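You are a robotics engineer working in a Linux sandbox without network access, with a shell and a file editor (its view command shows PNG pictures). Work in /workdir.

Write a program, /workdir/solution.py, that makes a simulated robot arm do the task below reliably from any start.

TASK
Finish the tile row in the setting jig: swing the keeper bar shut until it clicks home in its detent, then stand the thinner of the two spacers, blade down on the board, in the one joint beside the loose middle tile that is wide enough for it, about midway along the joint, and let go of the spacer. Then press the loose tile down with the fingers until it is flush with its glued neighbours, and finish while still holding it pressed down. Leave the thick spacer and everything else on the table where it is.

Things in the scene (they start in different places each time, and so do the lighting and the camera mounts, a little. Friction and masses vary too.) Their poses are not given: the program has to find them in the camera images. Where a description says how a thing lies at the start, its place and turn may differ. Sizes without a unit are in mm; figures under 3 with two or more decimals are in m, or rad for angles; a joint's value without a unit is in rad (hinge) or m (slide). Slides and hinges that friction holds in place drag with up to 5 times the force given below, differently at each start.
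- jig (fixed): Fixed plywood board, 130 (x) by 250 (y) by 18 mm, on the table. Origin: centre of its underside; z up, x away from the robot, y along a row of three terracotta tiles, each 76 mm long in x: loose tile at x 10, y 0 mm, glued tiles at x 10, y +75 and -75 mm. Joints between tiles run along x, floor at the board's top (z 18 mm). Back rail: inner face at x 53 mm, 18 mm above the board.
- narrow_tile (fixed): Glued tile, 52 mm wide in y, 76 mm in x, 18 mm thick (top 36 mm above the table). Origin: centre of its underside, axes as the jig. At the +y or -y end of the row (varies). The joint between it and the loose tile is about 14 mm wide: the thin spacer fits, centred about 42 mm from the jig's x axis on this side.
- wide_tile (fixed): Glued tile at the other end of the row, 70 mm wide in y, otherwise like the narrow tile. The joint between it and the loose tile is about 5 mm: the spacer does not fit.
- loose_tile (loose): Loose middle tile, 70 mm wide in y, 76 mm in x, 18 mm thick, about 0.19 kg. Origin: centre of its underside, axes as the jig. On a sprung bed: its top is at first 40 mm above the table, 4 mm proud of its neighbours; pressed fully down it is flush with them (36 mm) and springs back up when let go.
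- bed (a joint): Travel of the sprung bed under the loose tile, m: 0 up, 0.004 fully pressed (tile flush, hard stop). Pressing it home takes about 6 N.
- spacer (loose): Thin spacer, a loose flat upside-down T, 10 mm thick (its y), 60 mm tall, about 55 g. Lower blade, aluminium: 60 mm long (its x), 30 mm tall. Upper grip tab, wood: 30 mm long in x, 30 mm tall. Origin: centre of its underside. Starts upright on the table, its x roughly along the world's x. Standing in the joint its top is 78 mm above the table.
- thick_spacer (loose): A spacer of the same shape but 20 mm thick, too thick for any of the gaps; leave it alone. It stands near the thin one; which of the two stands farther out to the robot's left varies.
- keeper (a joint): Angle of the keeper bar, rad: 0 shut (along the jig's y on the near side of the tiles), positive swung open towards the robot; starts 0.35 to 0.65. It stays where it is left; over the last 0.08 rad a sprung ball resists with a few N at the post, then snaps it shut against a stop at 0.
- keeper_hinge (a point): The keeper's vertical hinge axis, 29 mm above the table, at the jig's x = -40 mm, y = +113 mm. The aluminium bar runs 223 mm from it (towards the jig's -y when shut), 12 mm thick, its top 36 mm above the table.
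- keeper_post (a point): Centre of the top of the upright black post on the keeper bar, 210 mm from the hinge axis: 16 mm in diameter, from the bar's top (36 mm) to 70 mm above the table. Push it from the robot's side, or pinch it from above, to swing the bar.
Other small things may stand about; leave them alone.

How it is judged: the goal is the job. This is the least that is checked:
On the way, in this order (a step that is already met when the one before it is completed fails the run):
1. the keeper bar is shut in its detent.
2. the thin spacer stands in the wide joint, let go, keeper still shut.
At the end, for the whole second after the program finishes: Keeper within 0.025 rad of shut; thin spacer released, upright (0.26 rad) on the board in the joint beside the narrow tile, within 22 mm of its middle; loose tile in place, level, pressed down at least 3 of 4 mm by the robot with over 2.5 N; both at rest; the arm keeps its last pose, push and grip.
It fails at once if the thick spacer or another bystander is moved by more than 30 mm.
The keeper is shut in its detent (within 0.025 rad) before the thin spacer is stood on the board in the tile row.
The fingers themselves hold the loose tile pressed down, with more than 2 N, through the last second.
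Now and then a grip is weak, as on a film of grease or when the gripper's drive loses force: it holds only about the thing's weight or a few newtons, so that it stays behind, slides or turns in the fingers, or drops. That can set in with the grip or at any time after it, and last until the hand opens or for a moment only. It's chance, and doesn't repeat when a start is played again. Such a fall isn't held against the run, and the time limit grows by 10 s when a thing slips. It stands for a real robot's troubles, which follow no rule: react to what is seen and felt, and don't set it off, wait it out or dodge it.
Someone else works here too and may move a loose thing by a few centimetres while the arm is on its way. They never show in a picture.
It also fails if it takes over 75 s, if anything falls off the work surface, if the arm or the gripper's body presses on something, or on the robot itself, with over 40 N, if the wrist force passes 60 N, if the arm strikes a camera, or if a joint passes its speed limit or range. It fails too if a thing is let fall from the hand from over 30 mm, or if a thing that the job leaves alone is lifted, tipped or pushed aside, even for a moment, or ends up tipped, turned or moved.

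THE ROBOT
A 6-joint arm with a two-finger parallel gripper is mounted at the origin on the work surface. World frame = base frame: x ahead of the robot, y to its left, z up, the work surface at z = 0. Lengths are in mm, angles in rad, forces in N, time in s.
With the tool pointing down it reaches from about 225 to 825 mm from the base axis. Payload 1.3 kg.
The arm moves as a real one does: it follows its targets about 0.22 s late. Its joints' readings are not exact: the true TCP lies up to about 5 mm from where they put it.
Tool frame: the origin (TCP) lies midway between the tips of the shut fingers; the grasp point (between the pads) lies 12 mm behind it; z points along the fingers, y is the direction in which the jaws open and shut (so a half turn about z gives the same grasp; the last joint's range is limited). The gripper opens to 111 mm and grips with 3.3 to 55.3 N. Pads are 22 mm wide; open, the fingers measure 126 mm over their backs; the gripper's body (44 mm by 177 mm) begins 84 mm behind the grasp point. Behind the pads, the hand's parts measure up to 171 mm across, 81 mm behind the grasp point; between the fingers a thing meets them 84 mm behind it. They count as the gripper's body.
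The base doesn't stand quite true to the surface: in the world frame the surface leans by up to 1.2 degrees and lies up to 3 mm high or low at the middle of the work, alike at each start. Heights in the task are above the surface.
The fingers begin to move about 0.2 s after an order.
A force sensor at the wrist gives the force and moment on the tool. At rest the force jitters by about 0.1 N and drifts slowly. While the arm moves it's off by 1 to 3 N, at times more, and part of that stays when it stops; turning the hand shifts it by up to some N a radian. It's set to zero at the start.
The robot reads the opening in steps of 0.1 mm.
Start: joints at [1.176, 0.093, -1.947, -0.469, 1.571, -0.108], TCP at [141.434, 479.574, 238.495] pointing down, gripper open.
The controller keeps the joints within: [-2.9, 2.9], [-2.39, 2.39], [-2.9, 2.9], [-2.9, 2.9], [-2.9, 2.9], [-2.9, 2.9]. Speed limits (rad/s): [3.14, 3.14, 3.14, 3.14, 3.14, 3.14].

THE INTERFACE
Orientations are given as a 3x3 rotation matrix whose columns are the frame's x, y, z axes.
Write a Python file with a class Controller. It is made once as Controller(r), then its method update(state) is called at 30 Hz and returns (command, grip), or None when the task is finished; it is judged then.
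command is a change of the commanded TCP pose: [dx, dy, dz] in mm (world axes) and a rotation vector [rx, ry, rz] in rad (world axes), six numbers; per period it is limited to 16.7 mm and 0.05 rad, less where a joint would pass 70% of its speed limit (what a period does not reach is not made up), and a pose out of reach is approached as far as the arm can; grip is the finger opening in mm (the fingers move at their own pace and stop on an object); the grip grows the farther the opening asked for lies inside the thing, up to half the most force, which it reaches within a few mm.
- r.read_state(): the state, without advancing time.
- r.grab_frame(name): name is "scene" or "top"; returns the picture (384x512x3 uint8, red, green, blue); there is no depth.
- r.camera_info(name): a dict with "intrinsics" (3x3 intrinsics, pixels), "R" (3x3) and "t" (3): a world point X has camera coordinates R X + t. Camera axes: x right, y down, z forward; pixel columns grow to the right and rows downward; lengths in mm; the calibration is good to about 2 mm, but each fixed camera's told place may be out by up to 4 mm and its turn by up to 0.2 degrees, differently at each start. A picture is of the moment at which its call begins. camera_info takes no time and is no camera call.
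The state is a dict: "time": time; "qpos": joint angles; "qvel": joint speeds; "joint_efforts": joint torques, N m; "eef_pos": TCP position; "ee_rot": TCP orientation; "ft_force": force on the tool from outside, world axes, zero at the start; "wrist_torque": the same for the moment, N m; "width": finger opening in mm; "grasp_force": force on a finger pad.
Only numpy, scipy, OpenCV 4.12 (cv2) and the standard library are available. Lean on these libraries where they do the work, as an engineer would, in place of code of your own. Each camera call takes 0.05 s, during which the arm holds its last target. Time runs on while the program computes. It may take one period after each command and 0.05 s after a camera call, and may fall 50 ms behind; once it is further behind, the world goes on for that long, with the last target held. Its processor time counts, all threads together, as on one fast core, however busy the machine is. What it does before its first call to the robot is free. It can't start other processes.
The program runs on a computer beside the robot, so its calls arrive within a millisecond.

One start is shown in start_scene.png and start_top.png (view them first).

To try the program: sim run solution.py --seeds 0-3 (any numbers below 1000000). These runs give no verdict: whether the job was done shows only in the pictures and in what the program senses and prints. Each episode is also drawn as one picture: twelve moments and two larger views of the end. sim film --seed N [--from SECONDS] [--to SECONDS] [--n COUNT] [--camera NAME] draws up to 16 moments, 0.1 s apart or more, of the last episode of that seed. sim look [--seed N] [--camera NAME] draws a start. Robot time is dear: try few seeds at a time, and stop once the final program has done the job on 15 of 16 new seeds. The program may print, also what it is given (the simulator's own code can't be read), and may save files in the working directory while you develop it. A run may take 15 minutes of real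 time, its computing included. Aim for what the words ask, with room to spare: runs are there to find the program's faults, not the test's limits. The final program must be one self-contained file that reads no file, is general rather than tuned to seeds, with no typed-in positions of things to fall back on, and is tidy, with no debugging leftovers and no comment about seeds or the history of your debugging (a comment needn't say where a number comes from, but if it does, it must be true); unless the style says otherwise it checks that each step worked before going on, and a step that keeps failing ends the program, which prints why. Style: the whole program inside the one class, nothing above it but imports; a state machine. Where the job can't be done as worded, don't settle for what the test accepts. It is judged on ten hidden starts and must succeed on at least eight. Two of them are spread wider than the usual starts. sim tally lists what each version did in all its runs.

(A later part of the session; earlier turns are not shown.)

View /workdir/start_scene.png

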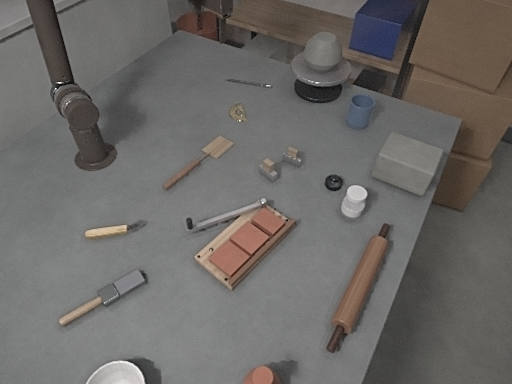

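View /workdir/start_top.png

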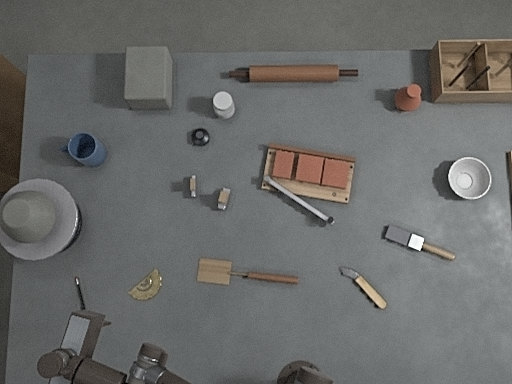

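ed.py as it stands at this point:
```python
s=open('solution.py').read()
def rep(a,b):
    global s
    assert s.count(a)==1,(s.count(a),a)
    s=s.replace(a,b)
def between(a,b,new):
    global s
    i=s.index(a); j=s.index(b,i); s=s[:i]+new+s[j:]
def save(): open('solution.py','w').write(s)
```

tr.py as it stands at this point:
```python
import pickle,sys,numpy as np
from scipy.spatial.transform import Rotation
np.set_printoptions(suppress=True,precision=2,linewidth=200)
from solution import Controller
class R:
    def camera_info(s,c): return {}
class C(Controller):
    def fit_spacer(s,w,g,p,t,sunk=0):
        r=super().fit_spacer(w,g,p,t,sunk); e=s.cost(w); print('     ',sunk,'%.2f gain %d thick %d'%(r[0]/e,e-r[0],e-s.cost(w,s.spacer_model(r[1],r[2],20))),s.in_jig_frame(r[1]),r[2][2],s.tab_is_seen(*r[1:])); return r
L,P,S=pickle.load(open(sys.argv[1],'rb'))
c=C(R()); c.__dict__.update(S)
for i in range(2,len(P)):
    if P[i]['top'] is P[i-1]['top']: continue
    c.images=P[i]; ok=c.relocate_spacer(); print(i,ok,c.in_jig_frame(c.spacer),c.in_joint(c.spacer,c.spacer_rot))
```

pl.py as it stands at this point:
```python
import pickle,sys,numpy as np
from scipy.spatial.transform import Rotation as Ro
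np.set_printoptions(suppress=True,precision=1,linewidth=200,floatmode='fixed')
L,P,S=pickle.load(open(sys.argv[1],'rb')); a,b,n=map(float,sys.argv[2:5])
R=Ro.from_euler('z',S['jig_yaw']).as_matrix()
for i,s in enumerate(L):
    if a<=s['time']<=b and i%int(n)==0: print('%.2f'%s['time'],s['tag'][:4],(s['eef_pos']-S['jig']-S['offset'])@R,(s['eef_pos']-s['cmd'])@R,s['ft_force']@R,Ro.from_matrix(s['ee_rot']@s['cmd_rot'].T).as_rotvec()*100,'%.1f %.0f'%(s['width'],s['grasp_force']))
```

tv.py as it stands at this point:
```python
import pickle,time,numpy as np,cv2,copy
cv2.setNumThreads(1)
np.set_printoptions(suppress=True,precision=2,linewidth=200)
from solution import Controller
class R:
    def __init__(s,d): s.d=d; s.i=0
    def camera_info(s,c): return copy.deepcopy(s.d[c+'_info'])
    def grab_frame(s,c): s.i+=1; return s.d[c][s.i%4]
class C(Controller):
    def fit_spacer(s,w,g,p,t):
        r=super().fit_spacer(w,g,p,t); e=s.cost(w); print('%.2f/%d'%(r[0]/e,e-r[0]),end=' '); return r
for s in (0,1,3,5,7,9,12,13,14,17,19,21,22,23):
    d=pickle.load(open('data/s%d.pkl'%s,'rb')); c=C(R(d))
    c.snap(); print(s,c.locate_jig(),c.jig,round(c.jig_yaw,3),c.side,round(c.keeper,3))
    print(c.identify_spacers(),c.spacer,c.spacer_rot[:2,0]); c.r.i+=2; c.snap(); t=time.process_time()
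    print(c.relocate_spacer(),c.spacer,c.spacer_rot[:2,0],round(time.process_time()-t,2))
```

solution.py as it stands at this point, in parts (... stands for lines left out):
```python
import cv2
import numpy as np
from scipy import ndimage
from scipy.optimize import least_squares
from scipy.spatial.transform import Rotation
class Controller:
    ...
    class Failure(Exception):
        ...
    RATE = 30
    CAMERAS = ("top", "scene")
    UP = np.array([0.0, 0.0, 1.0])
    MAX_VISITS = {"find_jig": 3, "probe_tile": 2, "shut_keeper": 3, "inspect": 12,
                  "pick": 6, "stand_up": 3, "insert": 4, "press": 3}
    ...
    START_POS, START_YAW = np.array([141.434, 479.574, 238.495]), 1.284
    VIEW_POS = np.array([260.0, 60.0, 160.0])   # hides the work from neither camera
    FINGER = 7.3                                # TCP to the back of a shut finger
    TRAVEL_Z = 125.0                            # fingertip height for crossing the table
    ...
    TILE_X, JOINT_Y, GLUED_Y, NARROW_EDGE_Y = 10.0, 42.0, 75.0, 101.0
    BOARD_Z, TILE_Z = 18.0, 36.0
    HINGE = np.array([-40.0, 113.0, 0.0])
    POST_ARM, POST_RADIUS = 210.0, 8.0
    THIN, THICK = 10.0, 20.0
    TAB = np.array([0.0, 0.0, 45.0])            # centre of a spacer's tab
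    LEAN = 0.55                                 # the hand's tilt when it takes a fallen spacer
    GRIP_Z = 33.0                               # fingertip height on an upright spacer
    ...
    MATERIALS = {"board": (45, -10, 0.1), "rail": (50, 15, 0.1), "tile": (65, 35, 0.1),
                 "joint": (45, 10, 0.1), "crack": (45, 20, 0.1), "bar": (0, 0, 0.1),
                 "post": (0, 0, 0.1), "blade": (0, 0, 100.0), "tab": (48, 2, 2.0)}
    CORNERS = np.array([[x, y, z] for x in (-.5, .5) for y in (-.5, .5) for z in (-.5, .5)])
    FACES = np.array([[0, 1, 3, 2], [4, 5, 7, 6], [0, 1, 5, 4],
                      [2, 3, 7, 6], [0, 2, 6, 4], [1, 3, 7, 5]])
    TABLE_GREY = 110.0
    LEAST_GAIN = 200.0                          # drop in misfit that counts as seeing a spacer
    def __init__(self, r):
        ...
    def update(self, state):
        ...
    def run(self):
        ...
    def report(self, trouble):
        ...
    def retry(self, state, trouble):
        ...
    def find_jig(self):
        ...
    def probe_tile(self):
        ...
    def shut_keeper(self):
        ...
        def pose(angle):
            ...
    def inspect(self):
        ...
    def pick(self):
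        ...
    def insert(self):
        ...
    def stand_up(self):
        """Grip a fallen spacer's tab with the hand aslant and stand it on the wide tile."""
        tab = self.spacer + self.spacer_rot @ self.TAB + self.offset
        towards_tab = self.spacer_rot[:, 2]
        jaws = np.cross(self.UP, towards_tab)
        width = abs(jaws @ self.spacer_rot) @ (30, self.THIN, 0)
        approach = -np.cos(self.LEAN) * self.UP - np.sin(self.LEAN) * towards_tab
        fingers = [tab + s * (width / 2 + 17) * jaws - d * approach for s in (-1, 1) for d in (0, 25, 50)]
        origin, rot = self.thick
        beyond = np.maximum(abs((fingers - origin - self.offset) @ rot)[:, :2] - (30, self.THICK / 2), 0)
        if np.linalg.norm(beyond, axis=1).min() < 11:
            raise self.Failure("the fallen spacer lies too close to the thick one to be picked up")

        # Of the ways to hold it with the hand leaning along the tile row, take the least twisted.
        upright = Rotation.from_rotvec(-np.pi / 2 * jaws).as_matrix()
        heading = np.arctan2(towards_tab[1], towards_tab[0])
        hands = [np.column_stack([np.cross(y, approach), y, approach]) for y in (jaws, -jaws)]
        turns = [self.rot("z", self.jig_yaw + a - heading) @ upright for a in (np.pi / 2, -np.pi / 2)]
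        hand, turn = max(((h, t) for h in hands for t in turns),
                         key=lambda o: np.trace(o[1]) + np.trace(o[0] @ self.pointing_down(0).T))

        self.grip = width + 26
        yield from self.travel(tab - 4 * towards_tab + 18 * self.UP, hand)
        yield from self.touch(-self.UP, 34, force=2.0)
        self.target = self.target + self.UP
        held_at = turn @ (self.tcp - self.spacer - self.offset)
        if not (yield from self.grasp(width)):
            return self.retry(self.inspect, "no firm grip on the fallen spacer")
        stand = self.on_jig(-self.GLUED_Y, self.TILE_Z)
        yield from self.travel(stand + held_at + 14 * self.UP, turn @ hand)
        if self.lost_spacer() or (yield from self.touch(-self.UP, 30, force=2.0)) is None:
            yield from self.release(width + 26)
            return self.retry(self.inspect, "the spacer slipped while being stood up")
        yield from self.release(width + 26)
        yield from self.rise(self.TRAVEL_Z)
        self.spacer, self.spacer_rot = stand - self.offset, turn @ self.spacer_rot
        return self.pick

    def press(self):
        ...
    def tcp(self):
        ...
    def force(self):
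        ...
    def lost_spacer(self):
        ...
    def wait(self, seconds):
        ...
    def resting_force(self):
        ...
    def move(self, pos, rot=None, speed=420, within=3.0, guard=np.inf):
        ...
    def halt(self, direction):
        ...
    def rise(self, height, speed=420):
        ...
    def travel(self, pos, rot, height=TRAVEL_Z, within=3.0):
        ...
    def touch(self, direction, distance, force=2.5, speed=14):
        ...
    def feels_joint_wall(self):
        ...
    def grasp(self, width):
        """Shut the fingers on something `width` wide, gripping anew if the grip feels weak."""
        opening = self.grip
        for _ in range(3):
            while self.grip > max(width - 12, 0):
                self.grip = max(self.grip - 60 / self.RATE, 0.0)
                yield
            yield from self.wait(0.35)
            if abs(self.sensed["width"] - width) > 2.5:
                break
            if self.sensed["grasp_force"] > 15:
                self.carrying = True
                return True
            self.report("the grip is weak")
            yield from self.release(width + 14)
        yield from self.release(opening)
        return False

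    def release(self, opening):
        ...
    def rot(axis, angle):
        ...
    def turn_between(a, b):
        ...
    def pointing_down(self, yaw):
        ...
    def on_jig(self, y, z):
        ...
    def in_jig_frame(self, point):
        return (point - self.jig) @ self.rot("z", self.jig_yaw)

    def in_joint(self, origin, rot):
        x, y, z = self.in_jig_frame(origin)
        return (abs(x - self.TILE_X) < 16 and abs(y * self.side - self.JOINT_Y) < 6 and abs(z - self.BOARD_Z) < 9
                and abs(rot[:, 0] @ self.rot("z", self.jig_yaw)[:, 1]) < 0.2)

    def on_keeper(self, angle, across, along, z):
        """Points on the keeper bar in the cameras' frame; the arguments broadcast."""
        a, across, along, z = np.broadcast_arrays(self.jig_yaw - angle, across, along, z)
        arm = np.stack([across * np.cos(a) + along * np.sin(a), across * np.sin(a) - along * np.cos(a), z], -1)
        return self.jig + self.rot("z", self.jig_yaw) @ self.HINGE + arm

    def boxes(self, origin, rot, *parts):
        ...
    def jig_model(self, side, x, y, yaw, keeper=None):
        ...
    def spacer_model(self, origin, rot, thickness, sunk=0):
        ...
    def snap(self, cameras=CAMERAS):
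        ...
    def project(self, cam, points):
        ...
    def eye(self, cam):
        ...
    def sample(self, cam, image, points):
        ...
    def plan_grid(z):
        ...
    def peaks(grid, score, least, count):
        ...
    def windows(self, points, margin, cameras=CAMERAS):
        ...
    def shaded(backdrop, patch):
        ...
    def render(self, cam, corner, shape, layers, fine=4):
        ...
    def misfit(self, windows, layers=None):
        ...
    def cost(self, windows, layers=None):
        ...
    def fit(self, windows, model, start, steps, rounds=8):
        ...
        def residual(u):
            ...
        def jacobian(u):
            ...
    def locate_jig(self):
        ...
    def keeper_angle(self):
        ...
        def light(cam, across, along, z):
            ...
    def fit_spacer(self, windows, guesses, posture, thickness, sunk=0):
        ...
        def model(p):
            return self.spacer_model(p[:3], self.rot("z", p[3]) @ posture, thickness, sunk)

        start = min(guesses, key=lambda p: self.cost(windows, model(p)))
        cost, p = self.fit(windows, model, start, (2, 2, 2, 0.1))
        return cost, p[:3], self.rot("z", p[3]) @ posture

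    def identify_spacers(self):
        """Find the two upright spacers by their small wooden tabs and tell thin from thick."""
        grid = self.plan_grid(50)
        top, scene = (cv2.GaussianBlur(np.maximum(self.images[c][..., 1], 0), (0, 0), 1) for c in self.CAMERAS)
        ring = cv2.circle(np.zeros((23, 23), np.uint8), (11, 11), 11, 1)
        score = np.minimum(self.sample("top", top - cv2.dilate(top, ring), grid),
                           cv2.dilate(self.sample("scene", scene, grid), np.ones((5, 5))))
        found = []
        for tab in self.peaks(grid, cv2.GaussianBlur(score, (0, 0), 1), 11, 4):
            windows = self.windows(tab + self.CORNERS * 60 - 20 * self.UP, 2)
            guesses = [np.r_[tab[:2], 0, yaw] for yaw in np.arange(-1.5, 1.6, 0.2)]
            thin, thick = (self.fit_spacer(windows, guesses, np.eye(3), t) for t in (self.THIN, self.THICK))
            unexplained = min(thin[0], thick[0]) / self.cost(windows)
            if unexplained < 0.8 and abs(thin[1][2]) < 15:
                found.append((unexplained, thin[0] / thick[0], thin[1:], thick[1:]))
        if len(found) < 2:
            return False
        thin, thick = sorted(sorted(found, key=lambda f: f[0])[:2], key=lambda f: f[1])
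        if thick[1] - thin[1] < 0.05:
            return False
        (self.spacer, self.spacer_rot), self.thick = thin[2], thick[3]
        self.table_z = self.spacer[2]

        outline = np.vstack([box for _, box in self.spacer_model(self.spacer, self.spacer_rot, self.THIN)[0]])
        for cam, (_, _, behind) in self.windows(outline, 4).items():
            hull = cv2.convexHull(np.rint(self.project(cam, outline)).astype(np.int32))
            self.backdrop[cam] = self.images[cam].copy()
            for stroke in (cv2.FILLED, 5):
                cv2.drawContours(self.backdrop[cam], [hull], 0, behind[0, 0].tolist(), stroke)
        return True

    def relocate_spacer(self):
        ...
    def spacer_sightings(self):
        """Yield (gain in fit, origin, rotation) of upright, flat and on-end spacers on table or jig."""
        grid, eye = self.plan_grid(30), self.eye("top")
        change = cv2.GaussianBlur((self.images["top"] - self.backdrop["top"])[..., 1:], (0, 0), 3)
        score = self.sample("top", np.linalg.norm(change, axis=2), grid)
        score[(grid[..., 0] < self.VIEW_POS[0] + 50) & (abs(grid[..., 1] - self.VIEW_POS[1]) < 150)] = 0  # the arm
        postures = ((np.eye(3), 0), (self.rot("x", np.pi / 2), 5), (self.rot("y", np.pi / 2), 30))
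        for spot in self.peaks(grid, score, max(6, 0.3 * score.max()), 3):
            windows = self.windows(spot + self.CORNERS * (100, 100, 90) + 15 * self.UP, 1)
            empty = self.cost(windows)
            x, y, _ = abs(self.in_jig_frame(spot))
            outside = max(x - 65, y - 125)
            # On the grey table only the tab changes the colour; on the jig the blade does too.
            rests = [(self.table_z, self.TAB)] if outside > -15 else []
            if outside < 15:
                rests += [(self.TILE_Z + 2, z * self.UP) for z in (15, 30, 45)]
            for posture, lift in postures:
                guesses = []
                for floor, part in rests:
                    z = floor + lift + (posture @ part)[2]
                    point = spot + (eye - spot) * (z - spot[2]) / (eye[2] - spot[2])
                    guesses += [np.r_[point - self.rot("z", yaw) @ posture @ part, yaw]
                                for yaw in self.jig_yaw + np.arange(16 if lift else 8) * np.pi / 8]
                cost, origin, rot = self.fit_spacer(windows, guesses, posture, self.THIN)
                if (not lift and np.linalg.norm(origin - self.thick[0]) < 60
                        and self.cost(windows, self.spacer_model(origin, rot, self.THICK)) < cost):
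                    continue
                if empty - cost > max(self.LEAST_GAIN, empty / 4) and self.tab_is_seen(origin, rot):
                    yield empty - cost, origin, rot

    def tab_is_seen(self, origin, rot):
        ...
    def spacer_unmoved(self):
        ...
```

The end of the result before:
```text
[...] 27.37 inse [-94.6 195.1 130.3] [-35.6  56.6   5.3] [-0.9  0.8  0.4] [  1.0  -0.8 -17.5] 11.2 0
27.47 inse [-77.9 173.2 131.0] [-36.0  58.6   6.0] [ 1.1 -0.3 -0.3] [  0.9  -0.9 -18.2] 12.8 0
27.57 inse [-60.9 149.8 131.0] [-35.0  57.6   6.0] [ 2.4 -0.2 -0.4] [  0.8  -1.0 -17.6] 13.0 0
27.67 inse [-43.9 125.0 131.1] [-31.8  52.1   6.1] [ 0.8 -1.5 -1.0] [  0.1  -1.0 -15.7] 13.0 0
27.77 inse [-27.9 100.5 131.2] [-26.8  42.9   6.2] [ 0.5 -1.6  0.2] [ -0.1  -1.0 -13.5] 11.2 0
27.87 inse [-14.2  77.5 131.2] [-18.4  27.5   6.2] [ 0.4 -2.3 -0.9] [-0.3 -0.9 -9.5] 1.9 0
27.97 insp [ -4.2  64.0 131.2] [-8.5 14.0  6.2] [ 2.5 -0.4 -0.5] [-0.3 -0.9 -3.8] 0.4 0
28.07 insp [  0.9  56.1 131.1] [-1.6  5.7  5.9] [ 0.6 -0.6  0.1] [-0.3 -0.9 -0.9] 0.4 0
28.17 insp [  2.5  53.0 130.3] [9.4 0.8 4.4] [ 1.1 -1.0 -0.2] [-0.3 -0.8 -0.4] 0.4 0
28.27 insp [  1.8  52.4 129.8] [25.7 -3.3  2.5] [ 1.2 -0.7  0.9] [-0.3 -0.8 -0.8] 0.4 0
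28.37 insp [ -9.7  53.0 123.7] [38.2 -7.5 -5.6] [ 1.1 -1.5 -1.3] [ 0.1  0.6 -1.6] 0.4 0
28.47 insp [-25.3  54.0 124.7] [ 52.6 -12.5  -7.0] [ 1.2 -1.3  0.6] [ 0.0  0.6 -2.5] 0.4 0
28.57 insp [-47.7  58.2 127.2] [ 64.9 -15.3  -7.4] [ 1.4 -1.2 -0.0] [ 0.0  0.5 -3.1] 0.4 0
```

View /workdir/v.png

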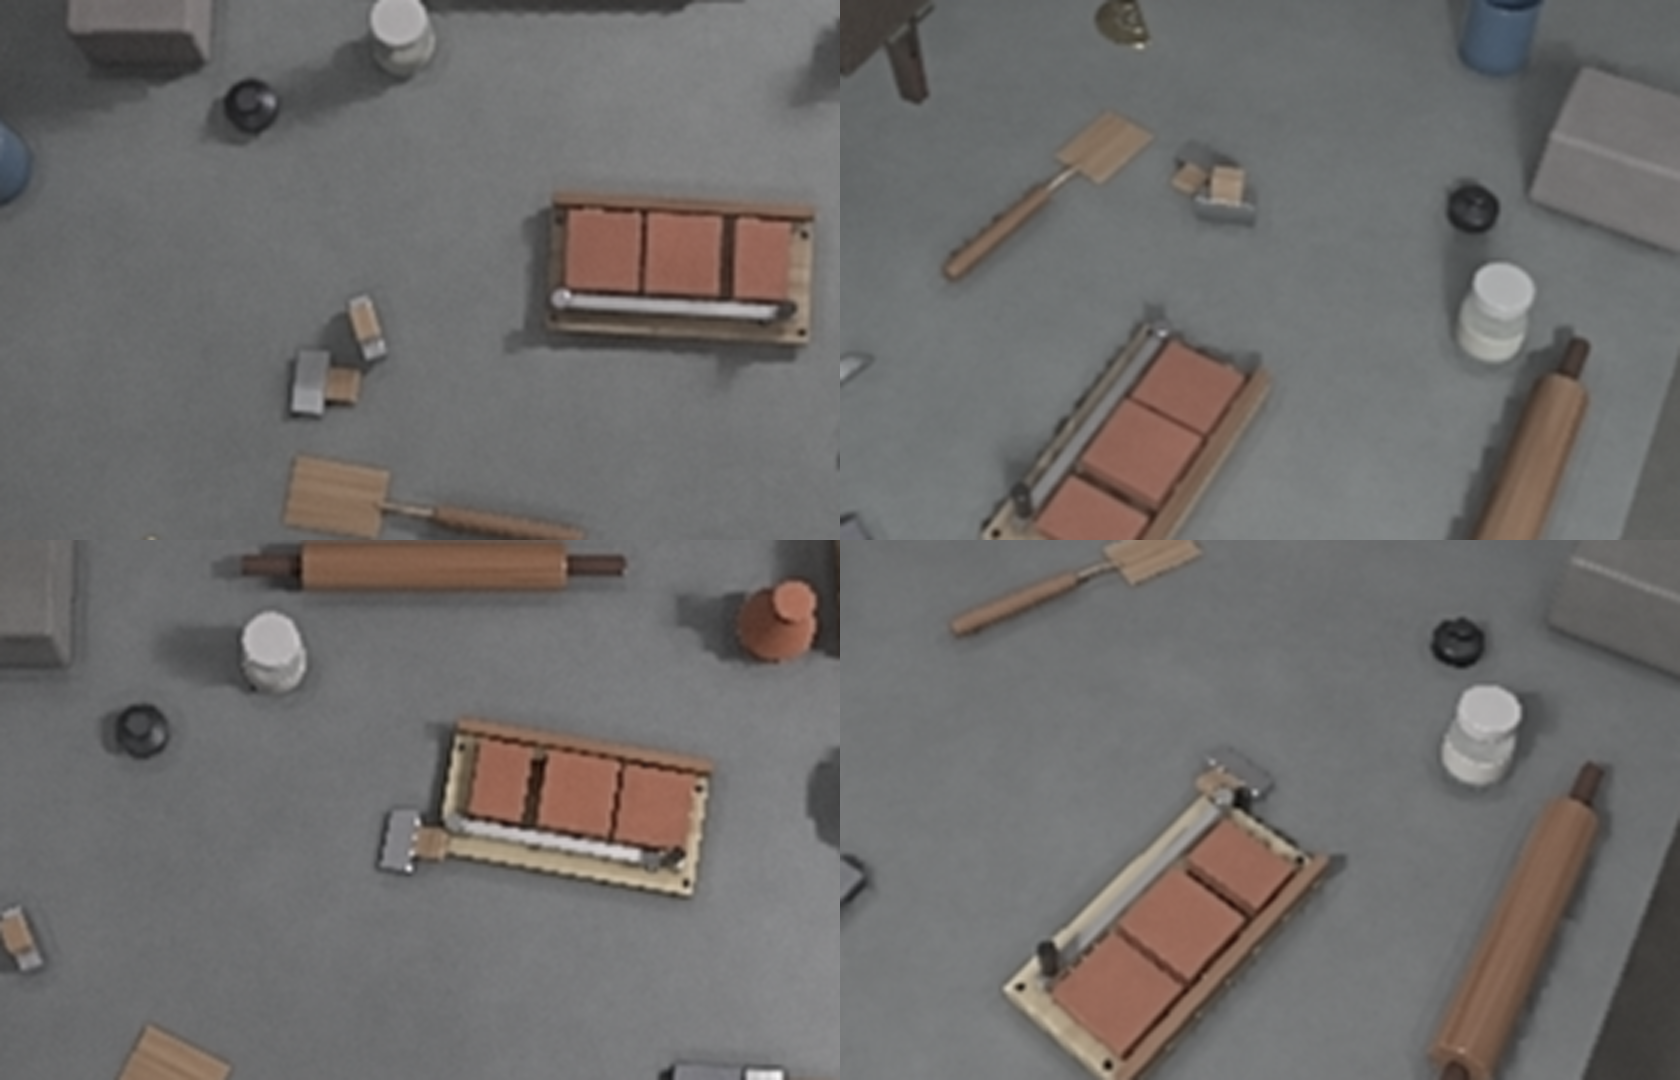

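```bash
cd /workdir; python3 - <<'E'
from ed import *
rep('''        towards_tab = self.spacer_rot[:, 2]
''','''        tipped = np.arccos(self.spacer_rot[2, 2])
        towards_tab = np.r_[self.spacer_rot[:2, 2], 0] / np.sin(tipped)
''')
rep("Rotation.from_rotvec(-np.pi / 2 * jaws)","Rotation.from_rotvec(-tipped * jaws)")
between("        fingers = [tab","            raise self.Failure(\"the fallen",'''        opening = width + 22
        fingers = [tab + s * (opening / 2 + self.FINGER) * jaws - d * approach
                   for s in (-1, 1) for d in range(0, 90, 15)]
        if self.gap_to_thick_spacer(fingers - self.offset) < 13:
''')
rep("self.grip = width + 26","self.grip = opening")
import ed; ed.s=ed.s.replace("self.release(width + 26)","self.release(opening)")
rep("    def on_keeper(",'''    def gap_to_thick_spacer(self, points):
        origin, rot = self.thick
        local = abs((points - origin) @ rot)
        return min(np.linalg.norm(np.maximum(local - extent, 0), axis=1).min()
                   for extent in ((30, self.THICK / 2, 30), (15, self.THICK / 2, 60)))

    def on_keeper(''')
rep('''        postures = ((np.eye(3), 0), (self.rot("x", np.pi / 2), 5), (self.rot("y", np.pi / 2), 30))
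''','''        # A posture is a rotation and the height it gives the spacer's origin over its support.
        postures = [(np.eye(3), 0), (self.rot("x", np.pi / 2), 5), (self.rot("y", np.pi / 2), 30)]
        propped_on_jig = [(self.rot("x", np.pi / 2 - slope), 4) for slope in (0.35, 0.7)]
''')
rep("for posture, lift in postures:","for posture, lift in postures + (propped_on_jig if -15 < outside < 25 else []):")
rep("of upright, flat and on-end spacers on table or jig.","of spacers upright or fallen, on the table or the jig.")
save()
E
python3 tr.py logs/9_* | head -7;  (cat solution.py devtail.py droptail.py; echo FRAC=0.97) > drop.py; sim run drop.py --seeds 19; (cat solution.py devtail.py droptail.py; echo FRAC=0.85) > drop.py; sim run drop.py --seeds 6; sim tally | tail -3
```

```text
      19 7.81 gain -736 thick -1908 [ 5.33 43.07 17.39] [0. 0. 1.] False
      0 0.72 gain 569 thick 605 [-65.75 131.28   6.41] [0. 0. 1.] False
      0 0.53 gain 954 thick 959 [-68.1  176.56  40.74] [0. 1. 0.] True
      0 0.60 gain 812 thick 886 [-45.09 172.09  31.58] [-1.  0.  0.] True
      0 0.45 gain 1116 thick 1037 [-61.04 173.13   7.57] [0.   0.94 0.34] True
      0 0.49 gain 1042 thick 993 [-61.65 165.59  -1.48] [0.   0.76 0.64] True
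3 True [-61.04 173.13   7.57] False
seed 19: ran (64.18 s, 1.91 s of it while the program computed)
  peaks (forces smoothed over 0.04 s; joint_speed as a share of its limit): {'wrist_N': 46.12, 'joint_speed': 0.55}
  printed:
    0.0 > find_jig 
    0.9 > probe_tile 
       touch [11.76 75.25 38.05] w 0.4 gf 14
       touch [  9.34 100.66  29.04] w 0.4 gf 3
    11.9 > shut_keeper 
    17.5 > inspect 
    20.3 > pick ('keeper -0.010', 'sp', array([-133.78,  243.06,   -0.88]), array([-0.81,  0.  ,  0.  ]))
    25.7 > insert 
    27.9 s: the spacer slipped out of the fingers
    27.9 > inspect 
    29.9 s: the spacer has fallen over
    29.9 > stand_up ('keeper -0.010', 'sp', array([-41.79, 158.57,   8.36]), array([-0.3 ,  0.  ,  0.87]))
       touch None w 52.0 gf 0
       touch [ 10.91 -82.59  77.2 ] w 31.0 gf 26
    41.7 > pick ('keeper -0.010', 'sp', array([ 10., -75.,  36.]), array([-0.,  0.,  0.]))
    47.4 > insert 
       touch [11.32 42.05 49.71] w 9.8 gf 28
    53.9 > inspect 
    56.5 > press ('keeper -0.010', 'sp', array([ 7.11, 42.81, 19.65]), array([-0.,  0.,  0.]))
    Done: keeper shut, spacer in the joint, tile held down.
    jig [ 641.54 -131.65    0.  ] -0.172 1 offset [-10.39  -5.95   2.05] end [15.03 -0.48 36.84] [-7.34  1.35 17.21]
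seed 19 drawn, picture: /workdir/pics/film_26_19.png
1 run
seed 6: ran (31.56 s, 0.89 s of it while the program computed)
  peaks (forces smoothed over 0.04 s; joint_speed as a share of its limit): {'wrist_N': 19.89, 'joint_speed': 0.54}
  printed:
    0.0 > find_jig 
    0.6 > probe_tile 
       touch [ 11.71 -75.75  39.3 ] w 0.4 gf 17
       touch [   8.9  -110.47   26.27] w 0.4 gf 2
    10.3 > shut_keeper 
    16.8 > inspect 
    19.7 > pick ('keeper 0.005', 'sp', array([-181.99,  532.58,   -1.32]), array([0., 0., 0.]))
    25.4 > insert 
    28.2 s: the spacer slipped out of the fingers
    28.2 > inspect 
    29.7 s: the spacer has fallen over
    Stopped: the fallen spacer lies too close to the thick one to be picked up
    29.7 > stand_up ('keeper 0.005', 'sp', array([-134.57,  360.48,    5.17]), array([-0.  ,  0.  ,  1.57]))
    jig [ 577.67 -100.86    0.  ] -0.048 -1 offset [-2.86 -2.04  3.3 ] end [-319.94  147.53  158.07] [ 1.5  -2.98 -0.01]
seed 6 drawn, picture: /workdir/pics/film_27_6.png
1 run
version 9, drop.py: 1 runs, on seeds 19; peak wrist force 46 N, highest fall 56 mm, largest shift of a thing to be left alone 0 mm
version 10, drop.py: 1 runs, on seeds 6; peak wrist force 20 N, highest fall 56 mm, largest shift of a thing to be left alone 0 mm
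The program as it stands hasn't run.
```

```bash
cd /workdir; python3 pl.py logs/10_* 32.2 37.5 4
```

```text
32.32 stan [-80.0 125.8 125.7] [-28.7  -3.8   0.7] [ 1.1 -0.4  1.0] [-2.6  4.6 -8.8] 52.0 0
32.45 stan [-63.1 125.3 123.8] [-12.2  -4.2  -1.2] [ 0.6 -1.0  0.9] [-1.2  2.1 -3.8] 52.0 0
32.58 stan [-55.8 126.2 123.7] [-5.0 -3.4  1.0] [ 0.2 -0.3 -0.1] [-0.4  0.9 -1.6] 52.0 0
32.72 stan [-52.5 126.8 122.8] [-1.7 -2.7 17.1] [ 0.1 -0.3  0.5] [-0.1  0.4 -0.8] 52.0 0
32.85 stan [-49.6 126.7 113.4] [ 1.2 -2.8 32.8] [-0.6  0.2  0.6] [-0.2 -0.1 -0.5] 52.0 0
32.98 stan [-47.1 126.4  95.3] [ 3.8 -3.1 34.7] [ 0.7  1.3 -0.7] [-0.2 -0.5 -0.5] 52.0 0
33.12 stan [-47.5 126.4  74.1] [ 3.3 -3.1 18.8] [ 0.3  0.6 -0.1] [-0.2 -0.2 -0.5] 52.0 0
33.25 stan [-48.3 126.6  62.0] [ 2.5 -2.9  6.6] [ 0.2  0.0 -0.8] [-0.2 -0.1 -0.4] 52.0 0
33.38 stan [-49.3 128.1  57.9] [ 1.5 -1.5  2.5] [ 0.4 -0.0 -0.1] [-0.1 -0.2 -0.2] 52.0 0
33.52 stan [-50.0 128.9  56.5] [ 0.9 -0.6  1.2] [0.4 0.1 0.3] [-0.1 -0.1 -0.1] 52.0 0
33.65 stan [-50.4 129.4  55.9] [ 0.4 -0.1  1.1] [ 0.4 -0.2  0.3] [-0.0 -0.1 -0.0] 52.0 0
33.78 stan [-50.6 129.6  55.4] [0.3 0.1 2.4] [0.0 0.1 0.1] [-0.0 -0.1  0.0] 52.0 0
33.92 stan [-50.8 129.6  53.9] [0.1 0.1 2.8] [0.4 0.1 0.6] [-0.0 -0.0  0.0] 52.0 0
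34.05 stan [-50.8 129.6  52.2] [0.0 0.1 2.9] [ 0.5 -0.1  0.0] [-0.0 -0.0  0.0] 52.0 0
34.18 stan [-50.9 129.6  50.3] [-0.0  0.1  2.9] [0.1 0.1 0.2] [-0.0  0.0  0.0] 52.0 0
34.32 stan [-50.9 129.6  48.5] [-0.0  0.1  2.9] [-0.2 -0.1  0.5] [0.0 0.0 0.0] 52.0 0
34.45 stan [-50.8 129.6  46.6] [-0.0  0.1  2.9] [0.6 0.2 0.3] [-0.0  0.0  0.0] 52.0 0
34.58 stan [-50.9 129.6  44.7] [-0.0  0.1  2.9] [0.3 0.3 0.5] [0.0 0.0 0.0] 52.0 0
34.72 stan [-50.9 129.6  42.9] [-0.0  0.1  2.9] [-0.1 -0.3  0.2] [-0.0  0.0  0.0] 52.0 0
34.85 stan [-50.8 129.6  41.0] [-0.0  0.1  2.9] [0.1 0.1 0.0] [-0.0 -0.0  0.0] 52.0 0
34.98 stan [-50.8 129.6  39.1] [-0.0  0.1  2.9] [ 0.1 -0.2  0.2] [-0.0 -0.0  0.0] 52.0 0
35.12 stan [-50.8 129.6  37.3] [-0.0  0.1  2.9] [ 0.2 -0.4  0.5] [-0.0 -0.0  0.0] 52.0 0
35.25 stan [-50.8 129.6  35.4] [-0.0  0.1  2.9] [-0.4  0.4 -0.1] [-0.0 -0.0  0.0] 52.0 0
35.38 stan [-50.9 129.6  33.5] [-0.0  0.1  2.9] [ 0.6  0.2 -0.1] [0.0 0.0 0.0] 52.0 0
35.52 stan [-50.9 129.6  31.7] [-0.0  0.1  2.9] [0.3 0.1 0.7] [-0.0  0.0  0.0] 52.0 0
35.65 stan [-50.8 129.6  29.8] [-0.0  0.1  2.9] [ 0.6 -0.1  0.3] [-0.0 -0.0  0.0] 52.0 0
35.78 stan [-50.8 129.6  28.0] [0.0 0.1 2.9] [0.2 0.0 0.2] [-0.0 -0.0  0.0] 52.0 0
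35.92 stan [-50.9 129.6  26.1] [-0.0  0.1  2.9] [ 0.3 -0.1  0.6] [-0.0  0.0  0.0] 52.0 0
36.05 stan [-50.8 129.8  24.4] [0.0 0.3 3.1] [0.2 0.3 0.6] [ 0.1 -0.1  0.0] 52.0 0
36.18 stan [-50.7 130.2  23.4] [0.2 0.6 1.1] [0.2 0.4 1.2] [ 0.2 -0.2  0.1] 52.0 0
36.32 stan [-50.1 129.8  23.2] [0.7 0.3 1.0] [ 4.4  0.6 -0.3] [ 0.0 -0.4  0.1] 49.6 2
36.45 stan [-47.1 128.6  23.3] [ 3.7 -1.0  1.0] [ 18.2   2.8 -10.4] [-0.7 -0.9  0.3] 42.2 8
36.58 stan [-43.6 127.2  23.8] [ 7.2 -2.3  1.5] [ 29.1   3.9 -16.5] [-1.5 -1.5  0.4] 34.4 12
36.72 stan [-42.4 126.7  24.2] [ 8.5 -2.8  1.9] [ 31.4   4.6 -18.1] [-1.7 -1.7  0.4] 31.4 26
36.85 stan [-42.3 126.7  24.1] [ 8.5 -2.8  1.9] [ 30.7   4.2 -17.4] [-1.7 -1.7  0.4] 31.4 26
36.98 stan [-42.3 126.7  24.2] [ 8.5 -2.8  1.2] [ 30.8   4.4 -17.5] [-1.7 -1.7  0.4] 31.4 26
37.12 stan [-42.3 126.7  24.2] [  8.5  -2.8 -13.1] [ 30.7   4.2 -17.4] [-1.7 -1.7  0.4] 31.4 26
37.25 stan [-43.0 126.5  25.8] [  7.8  -3.0 -39.8] [ 40.0   5.0 -23.7] [-2.1 -0.7  0.6] 31.6 26
37.38 stan [-51.7 129.1  44.9] [ -0.9  -0.5 -52.0] [-6.3  0.5  1.5] [ 0.3  1.2 -0.4] 31.0 26
```

```bash
cd /workdir; python3 - <<'E'
from ed import *
rep('''            while self.grip > max(width - 12, 0):
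                self.grip = max(self.grip - 60 / self.RATE, 0.0)
                yield
            yield from self.wait(0.35)
''','''            for _ in self.wait((self.grip - shut) / 60 + 0.35):
                self.grip = max(self.grip - 60 / self.RATE, shut)
                # Give way if one finger meets something that does not move.
                push = (self.force - rest) @ jaws
                if abs(push) > 6:
                    self.target = self.target + 0.8 * push / self.RATE * jaws
                yield
''')
rep("        opening = self.grip\n","        opening, shut = self.grip, max(width - 12, 0.0)\n        rest, jaws = self.force, self.target_rot[:, 1]\n")
rep('''        ring = cv2.circle(np.zeros((23, 23), np.uint8), (11, 11), 11, 1)
        score = np.minimum(self.sample("top", top - cv2.dilate(top, ring), grid),
''','''        # A tab is warmer than its surroundings on all sides but at most one.
        arcs = (cv2.ellipse(np.zeros((23, 23), np.uint8), (11, 11), (11, 11), a, 0, 250, 1) for a in range(0, 360, 30))
        around = np.min([cv2.dilate(top, arc) for arc in arcs], axis=0)
        score = np.minimum(self.sample("top", top - around, grid),
''')
rep("11, 4):","11, 20):")
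save()
E
cat > tv2.py <<'E'
exec(open('tv.py').read().split('class C(')[0])
class C(Controller):
    def fit_spacer(s,w,g,p,t):
        r=super().fit_spacer(w,g,p,t); s.o.append((r[0]/s.cost(w),r[1])); return r
for s in (0,1,3,5,7,9,12,13,14,17,19,21,22,23):
    d=pickle.load(open('data/s%d.pkl'%s,'rb')); c=C(R(d)); c.o=[]
    c.snap(); c.locate_jig(); t=time.process_time(); ok=c.identify_spacers()
    print(s,ok,c.spacer,len(c.o)//2,round(time.process_time()-t,1),*['%.2f%s'%(a,b.astype(int)) for a,b in sorted([min(c.o[i:i+2],key=lambda x:x[0]) for i in range(0,len(c.o),2)],key=lambda x:x[0])[:5]])
E
OMP_NUM_THREADS=1 python3 tv2.py
```

```text
0 True [403.54 372.76   0.76] 9 1.2 0.37[565 207  -1] 0.40[403 372   0] 0.50[295 388   7] 0.53[ 353 -457   -5] 0.61[883 111  -1]
1 True [591.37 296.57  -3.29] 7 0.9 0.29[591 296  -3] 0.29[469 391  -4] 0.50[282 397  -3] 0.60[ 834 -301    7] 0.62[869 115  -5]
3 True [562.94 149.79  -1.96] 10 1.5 0.34[584 339  -3] 0.42[562 149  -1] 0.53[ 397 -456   -6] 0.53[289 386  -1] 0.64[881 158  -8]
5 True [508.76 331.25  -4.02] 12 1.8 0.44[495 234  -2] 0.49[508 331  -4] 0.51[ 392 -448   -4] 0.52[287 389  -2] 0.54[330  46  -8]
7 True [ 227.27 -217.86  -12.7 ] 15 2.3 0.44[492 236   0] 0.50[ 227 -217  -12] 0.53[291 385   3] 0.53[ 338 -395   -4] 0.54[879 161 -12]
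9 True [478.03 259.38   0.09] 9 1.4 0.34[523 432   0] 0.50[478 259   0] 0.53[ 385 -469   -4] 0.53[293 390   0] 0.67[884 160  -9]
12 False None 9 1.4 0.48[288 395  -5] 0.49[594 435  -5] 0.51[ 391 -397   -4] 0.52[620 314  -4] 0.56[ 842 -306   12]
13 True [297.99 390.64   3.11] 12 2.0 0.35[544 425  -1] 0.48[295 395   0] 0.48[ 233 -211  -11] 0.49[315  15 -12] 0.51[ 768 -322   25]
14 False None 8 1.2 0.47[563 218  -2] 0.50[285 394  -3] 0.53[627 313  -3] 0.55[ 815 -303   14] 0.65[ 879 -160    1]
17 False None 11 1.7 0.46[553 189  -2] 0.47[286 391   1] 0.55[ 350 -424   -7] 0.59[511 268  -1] 0.59[ 872 -155   -5]
19 True [551.5  130.64  -1.24] 12 1.8 0.36[509 398  -3] 0.47[551 130  -1] 0.50[294 390   0] 0.57[ 364 -390   -3] 0.61[ 800 -323   11]
21 True [295.8  390.35   5.94] 7 0.9 0.31[579 372  -2] 0.51[293 393   5] 0.60[515 200  -1] 0.63[883 116  -2] 0.63[ 853 -276   12]
22 True [514.44 374.93  -4.47] 11 1.5 0.37[514 374  -4] 0.40[502 234  -2] 0.50[289 389  -1] 0.57[ 403 -434   -9] 0.64[876 157  -8]
23 True [290.87 387.55   0.63] 11 1.5 0.42[578 216  -1] 0.51[288 391   0] 0.52[ 383 -465   -7] 0.53[603 295  -2] 0.59[879 160  -8]
```

```bash
cd /workdir; python3 - <<'E'
from ed import *
rep('''            unexplained = min(thin[0], thick[0]) / self.cost(windows)
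            if unexplained < 0.8 and abs(thin[1][2]) < 15:
                found.append((unexplained, thin[0] / thick[0], thin[1:], thick[1:]))
''','''            match = max(self.wood_match(windows, self.spacer_model(*thin[1:], self.THIN)),
                        self.wood_match(windows, self.spacer_model(*thick[1:], self.THICK)))
            if match > 0.8 and abs(thin[1][2]) < 15:
                found.append((match, thin[0] / thick[0], thin[1:], thick[1:]))
''')
rep("key=lambda f: f[0])[:2]","key=lambda f: f[0])[-2:]")
rep("    def identify_spacers(",'''    def wood_match(self, windows, layers):
        """Correlation of seen and modelled warmth on and just round a model, in the worse view."""
        matches = []
        for cam, (corner, patch, _) in windows.items():
            cover, materials = self.render(cam, corner, patch.shape[:2], layers)
            near = cv2.erode(cover[..., 0], np.ones((3, 3))) < 1
            warmth = cv2.GaussianBlur(cover[..., 1:] @ materials[:, 0], (0, 0), 1.4)
            matches.append(np.corrcoef(warmth[near], patch[..., 1][near])[0, 1] if near.sum() > 20 else 0)
        return min(matches)

    def identify_spacers(''')
save()
E
sed -i 's/    def fit_spacer(s,w,g,p,t):/    def wood_match(s,w,l):/; s/r=super().fit_spacer(w,g,p,t); s.o.append((r\[0\]\/s.cost(w),r\[1\]))/r=super().wood_match(w,l); s.o.append((-r,l[0][0][1].mean(0)))/' tv2.py; OMP_NUM_THREADS=1 python3 tv2.py
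```

```text
0 True [403.54 372.76   0.76] 9 1.4 -0.99[403 372  15] -0.98[565 207  13] -0.69[ 831 -272   20] -0.69[ 874 -112   14] -0.60[ 873 -272   16]
1 True [591.37 296.57  -3.29] 7 1.1 -0.98[591 296  11] -0.97[469 391  10] -0.76[ 831 -297   23] -0.64[ 863 -105   16] -0.52[869 115   9]
3 True [562.94 149.79  -1.96] 10 1.6 -0.99[584 339  11] -0.99[562 149  13] -0.66[ 873 -116   19] -0.51[877 107  14] -0.44[ 424 -409    2]
5 True [508.76 331.25  -4.02] 12 1.8 -0.98[508 331  10] -0.98[495 234  12] -0.63[ 867 -113   17] -0.50[ 813 -303   28] -0.50[874 109  13]
7 False None 15 2.3 -0.98[492 236  14] -0.68[ 769 -302   28] -0.66[ 874 -111   17] -0.64[ 799 -298   23] -0.60[445 295  17]
9 True [478.03 259.38   0.09] 9 1.4 -0.98[523 432  14] -0.96[478 259  15] -0.70[ 874 -113   14] -0.51[881 111  15] -0.47[ 400 -427    4]
12 True [620.43 314.1   -4.41] 9 1.4 -0.99[620 314  10] -0.98[594 435   9] -0.77[ 839 -302   23] -0.70[ 866 -109   14] -0.51[873 112  12]
13 True [473.85 115.24   1.13] 12 2.0 -0.98[544 425  13] -0.96[473 115  16] -0.68[ 880 -109   20] -0.52[ 768 -322   40] -0.51[881 112  18]
14 True [627.03 313.55  -3.68] 8 1.1 -0.97[563 218  12] -0.97[627 313  11] -0.64[ 869 -111   16] -0.50[ 815 -303   29] -0.48[873 116  12]
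17 False None 11 1.4 -0.97[553 189  12] -0.72[ 869 -106   18] -0.67[511 268  13] -0.51[ 872 -157   10] -0.49[872 113  16]
19 True [551.5  130.64  -1.24] 12 1.7 -0.99[509 398  11] -0.97[551 130  13] -0.68[ 878 -108   17] -0.49[881 115  12] -0.47[ 369 -342    3]
21 True [515.84 200.31  -1.54] 7 1.1 -0.99[515 200  13] -0.98[579 372  12] -0.68[ 875 -110   15] -0.60[ 857 -278   21] -0.54[ 819 -268   29]
22 True [514.44 374.93  -4.47] 11 1.7 -0.97[514 374  10] -0.95[502 234  12] -0.71[ 872 -114   15] -0.60[ 875 -169   13] -0.52[ 800 -317   37]
23 True [603.93 295.96  -2.02] 11 1.7 -0.98[578 216  13] -0.97[603 295  12] -0.67[ 871 -116   18] -0.50[877 107  15] -0.43[613 -42  11]
```

```bash
cd /workdir; cat > tv3.py <<'E'
exec(open('tv.py').read().split('class C(')[0])
class C(Controller):
    def wood_match(s,w,l):
        r=[Controller.wood_match(s,{k:w[k]},l) for k in w]; s.o.append((r,l[0][0][1].mean(0))); return r[0]
for s in (0,1,3,5,7,9,12,13,14,17,19,21,22,23):
    d=pickle.load(open('data/s%d.pkl'%s,'rb')); c=C(R(d)); c.o=[]
    c.snap(); c.locate_jig(); ok=c.identify_spacers()
    o=[x for x in c.o]
    print(s,ok,*['%.2f/%.2f%s'%(*a,b[:2].astype(int)) for a,b in sorted([max(o[i:i+2],key=lambda x:x[0]) for i in range(0,len(o),2)],key=lambda x:-x[0][0]) if np.linalg.norm(b)<825][:5])
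E
OMP_NUM_THREADS=1 python3 tv3.py
```

```text
0 True 0.99/0.98[565 207] 0.99/0.99[403 372] 0.79/0.37[298 385] 0.50/0.44[ 351 -460] 0.49/0.56[ 374 -412]
1 True 0.99/0.97[469 391] 0.98/0.98[591 296] 0.73/0.36[284 394] 0.60/0.41[547 -54]
3 True 0.99/0.99[562 149] 0.99/0.99[584 339] 0.73/0.26[291 385] 0.57/0.37[ 394 -456] 0.44/0.53[ 424 -409]
5 True 0.98/0.98[495 234] 0.98/0.98[508 331] 0.75/0.20[288 386] 0.65/0.38[675 -62] 0.64/0.28[330  46]
7 True 0.99/0.60[445 295] 0.99/0.98[492 236] 0.76/0.26[291 385] 0.65/0.51[ 273 -177] 0.65/0.12[615 164]
9 True 0.98/0.99[523 432] 0.96/0.98[478 259] 0.71/0.31[294 388] 0.51/0.47[ 400 -427] 0.36/0.15[ 385 -469]
12 True 0.99/0.98[594 435] 0.99/0.99[620 314] 0.75/0.28[290 390] 0.36/0.32[ 390 -399]
13 True 0.98/0.99[544 425] 0.96/0.97[473 115] 0.74/0.31[297 390] 0.73/0.29[ 397 -338] 0.66/0.44[315  15]
14 True 0.98/0.97[563 218] 0.97/0.97[627 313] 0.72/0.30[288 390] 0.59/0.37[586 -22]
17 True 0.97/0.99[553 189] 0.96/0.67[511 268] 0.79/0.34[288 387] 0.67/0.36[540 -86] 0.49/0.65[577 -93]
19 True 0.99/0.99[509 398] 0.97/0.98[551 130] 0.77/0.29[ 365 -341] 0.75/0.38[294 390] 0.69/0.45[647 -56]
21 True 0.99/0.98[579 372] 0.99/0.99[515 200] 0.77/0.31[295 390]
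22 True 0.97/0.99[514 374] 0.95/0.99[502 234] 0.76/0.27[ 598 -105] 0.73/0.43[291 387] 0.50/0.33[ 412 -388]
23 True 0.98/0.99[578 216] 0.97/0.99[603 295] 0.74/0.22[290 387] 0.64/0.39[609 -40] 0.43/0.60[638 -45]
```

```bash
cd /workdir; python3 - <<'E'
from ed import *
rep('''on and just round a model, in the worse view."""''','''on and just round a model."""''')
rep("        return min(matches)\n","        return np.average(matches, weights=(3, 1))      # things overlap less in the top view\n")
rep("match > 0.8 and","match > 0.76 and")
rep("        found = []\n        for tab in","        score[np.hypot(grid[..., 0], grid[..., 1]) > self.REACH] = 0\n        found = []\n        for tab in")
rep("11, 20):","11, 14):")
rep("    FINGER =","    REACH = 825.0\n    FINGER =")
save()
E
OMP_NUM_THREADS=1 python3 tv2.py | cut -c1-130; sim run solution.py --seeds 100-103
```

```text
0 True [403.54 372.76   0.76] 5 0.8 -0.99[403 372  15] -0.98[565 207  13] -0.69[298 385  23] -0.50[ 374 -412    1] -0.48[ 351 -460
1 True [591.37 296.57  -3.29] 4 0.6 -0.98[469 391  10] -0.98[591 296  11] -0.64[284 394  11] -0.55[547 -54   7]
3 True [562.94 149.79  -1.96] 5 0.8 -0.99[584 339  11] -0.99[562 149  13] -0.63[289 386  13] -0.52[ 394 -456    0] -0.46[ 424 -409
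5 True [508.76 331.25  -4.02] 7 0.9 -0.98[508 331  10] -0.98[495 234  12] -0.61[288 386  15] -0.58[675 -62  12] -0.55[330  46   6]
7 True [445.59 295.26   2.42] 10 1.6 -0.99[492 236  14] -0.89[445 295  17] -0.71[ 768 -302   27] -0.63[291 385  18] -0.61[ 273 -17
9 True [478.03 259.38   0.09] 5 0.8 -0.99[523 432  14] -0.96[478 259  15] -0.62[293 390  14] -0.50[ 400 -427    4] -0.31[ 385 -469
12 True [620.43 314.1   -4.41] 4 0.6 -0.99[594 435   9] -0.99[620 314  10] -0.64[288 395   9] -0.35[ 390 -399    3]
13 True [473.85 115.24   1.13] 8 1.3 -0.98[544 425  13] -0.96[473 115  16] -0.64[297 390  18] -0.62[ 397 -338   11] -0.61[315  15 
14 True [627.03 313.55  -3.68] 4 0.6 -0.98[563 218  12] -0.97[627 313  11] -0.62[285 394  11] -0.54[586 -22   9]
17 True [511.9  268.66  -1.99] 6 0.8 -0.97[553 189  12] -0.89[511 268  13] -0.68[288 387  19] -0.60[540 -86   5] -0.53[577 -93  15
19 True [551.5  130.64  -1.24] 7 1.1 -0.99[509 398  11] -0.97[551 130  13] -0.66[294 390  15] -0.65[ 365 -341    5] -0.63[647 -56 
21 True [515.84 200.31  -1.54] 3 0.4 -0.99[579 372  12] -0.99[515 200  13] -0.65[295 390  20]
22 True [514.44 374.93  -4.47] 6 0.9 -0.97[514 374  10] -0.96[502 234  12] -0.66[291 387  15] -0.64[ 598 -105    3] -0.46[ 412 -38
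23 True [603.93 295.96  -2.02] 6 0.8 -0.99[578 216  13] -0.97[603 295  12] -0.61[290 387  15] -0.59[613 -42  11] -0.47[638 -45  16
seed 100: ran (45.89 s, 1.89 s of it while the program computed)
  peaks (forces smoothed over 0.04 s; joint_speed as a share of its limit): {'wrist_N': 23.29, 'joint_speed': 0.57}
  printed:
    Done: keeper shut, spacer in the joint, tile held down.
seed 101: ran (44.48 s, 1.52 s of it while the program computed)
  peaks (forces smoothed over 0.04 s; joint_speed as a share of its limit): {'wrist_N': 22.21, 'joint_speed': 0.57}
  printed:
    Done: keeper shut, spacer in the joint, tile held down.
seed 102: ran (42.64 s, 1.27 s of it while the program computed)
  peaks (forces smoothed over 0.04 s; joint_speed as a share of its limit): {'wrist_N': 24.42, 'joint_speed': 0.54}; upsets: ['spacer was moved 26 mm at 6.7 s']
  printed:
    Done: keeper shut, spacer in the joint, tile held down.
seed 103: ran (50.1 s, 2.17 s of it while the program computed)
  peaks (forces smoothed over 0.04 s; joint_speed as a share of its limit): {'wrist_N': 22.68, 'joint_speed': 0.63}; upsets: ['spacer was moved 18 mm at 22.3 s']
  printed:
    23.8 s: the spacer is no longer seen where it stood
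    Done: keeper shut, spacer in the joint, tile held down.
seed 100 drawn, picture: /workdir/pics/film_31_100.png
seed 101 drawn, picture: /workdir/pics/film_31_101.png
seed 102 drawn, picture: /workdir/pics/film_31_102.png
seed 103 drawn, picture: /workdir/pics/film_31_103.png
4 run
```

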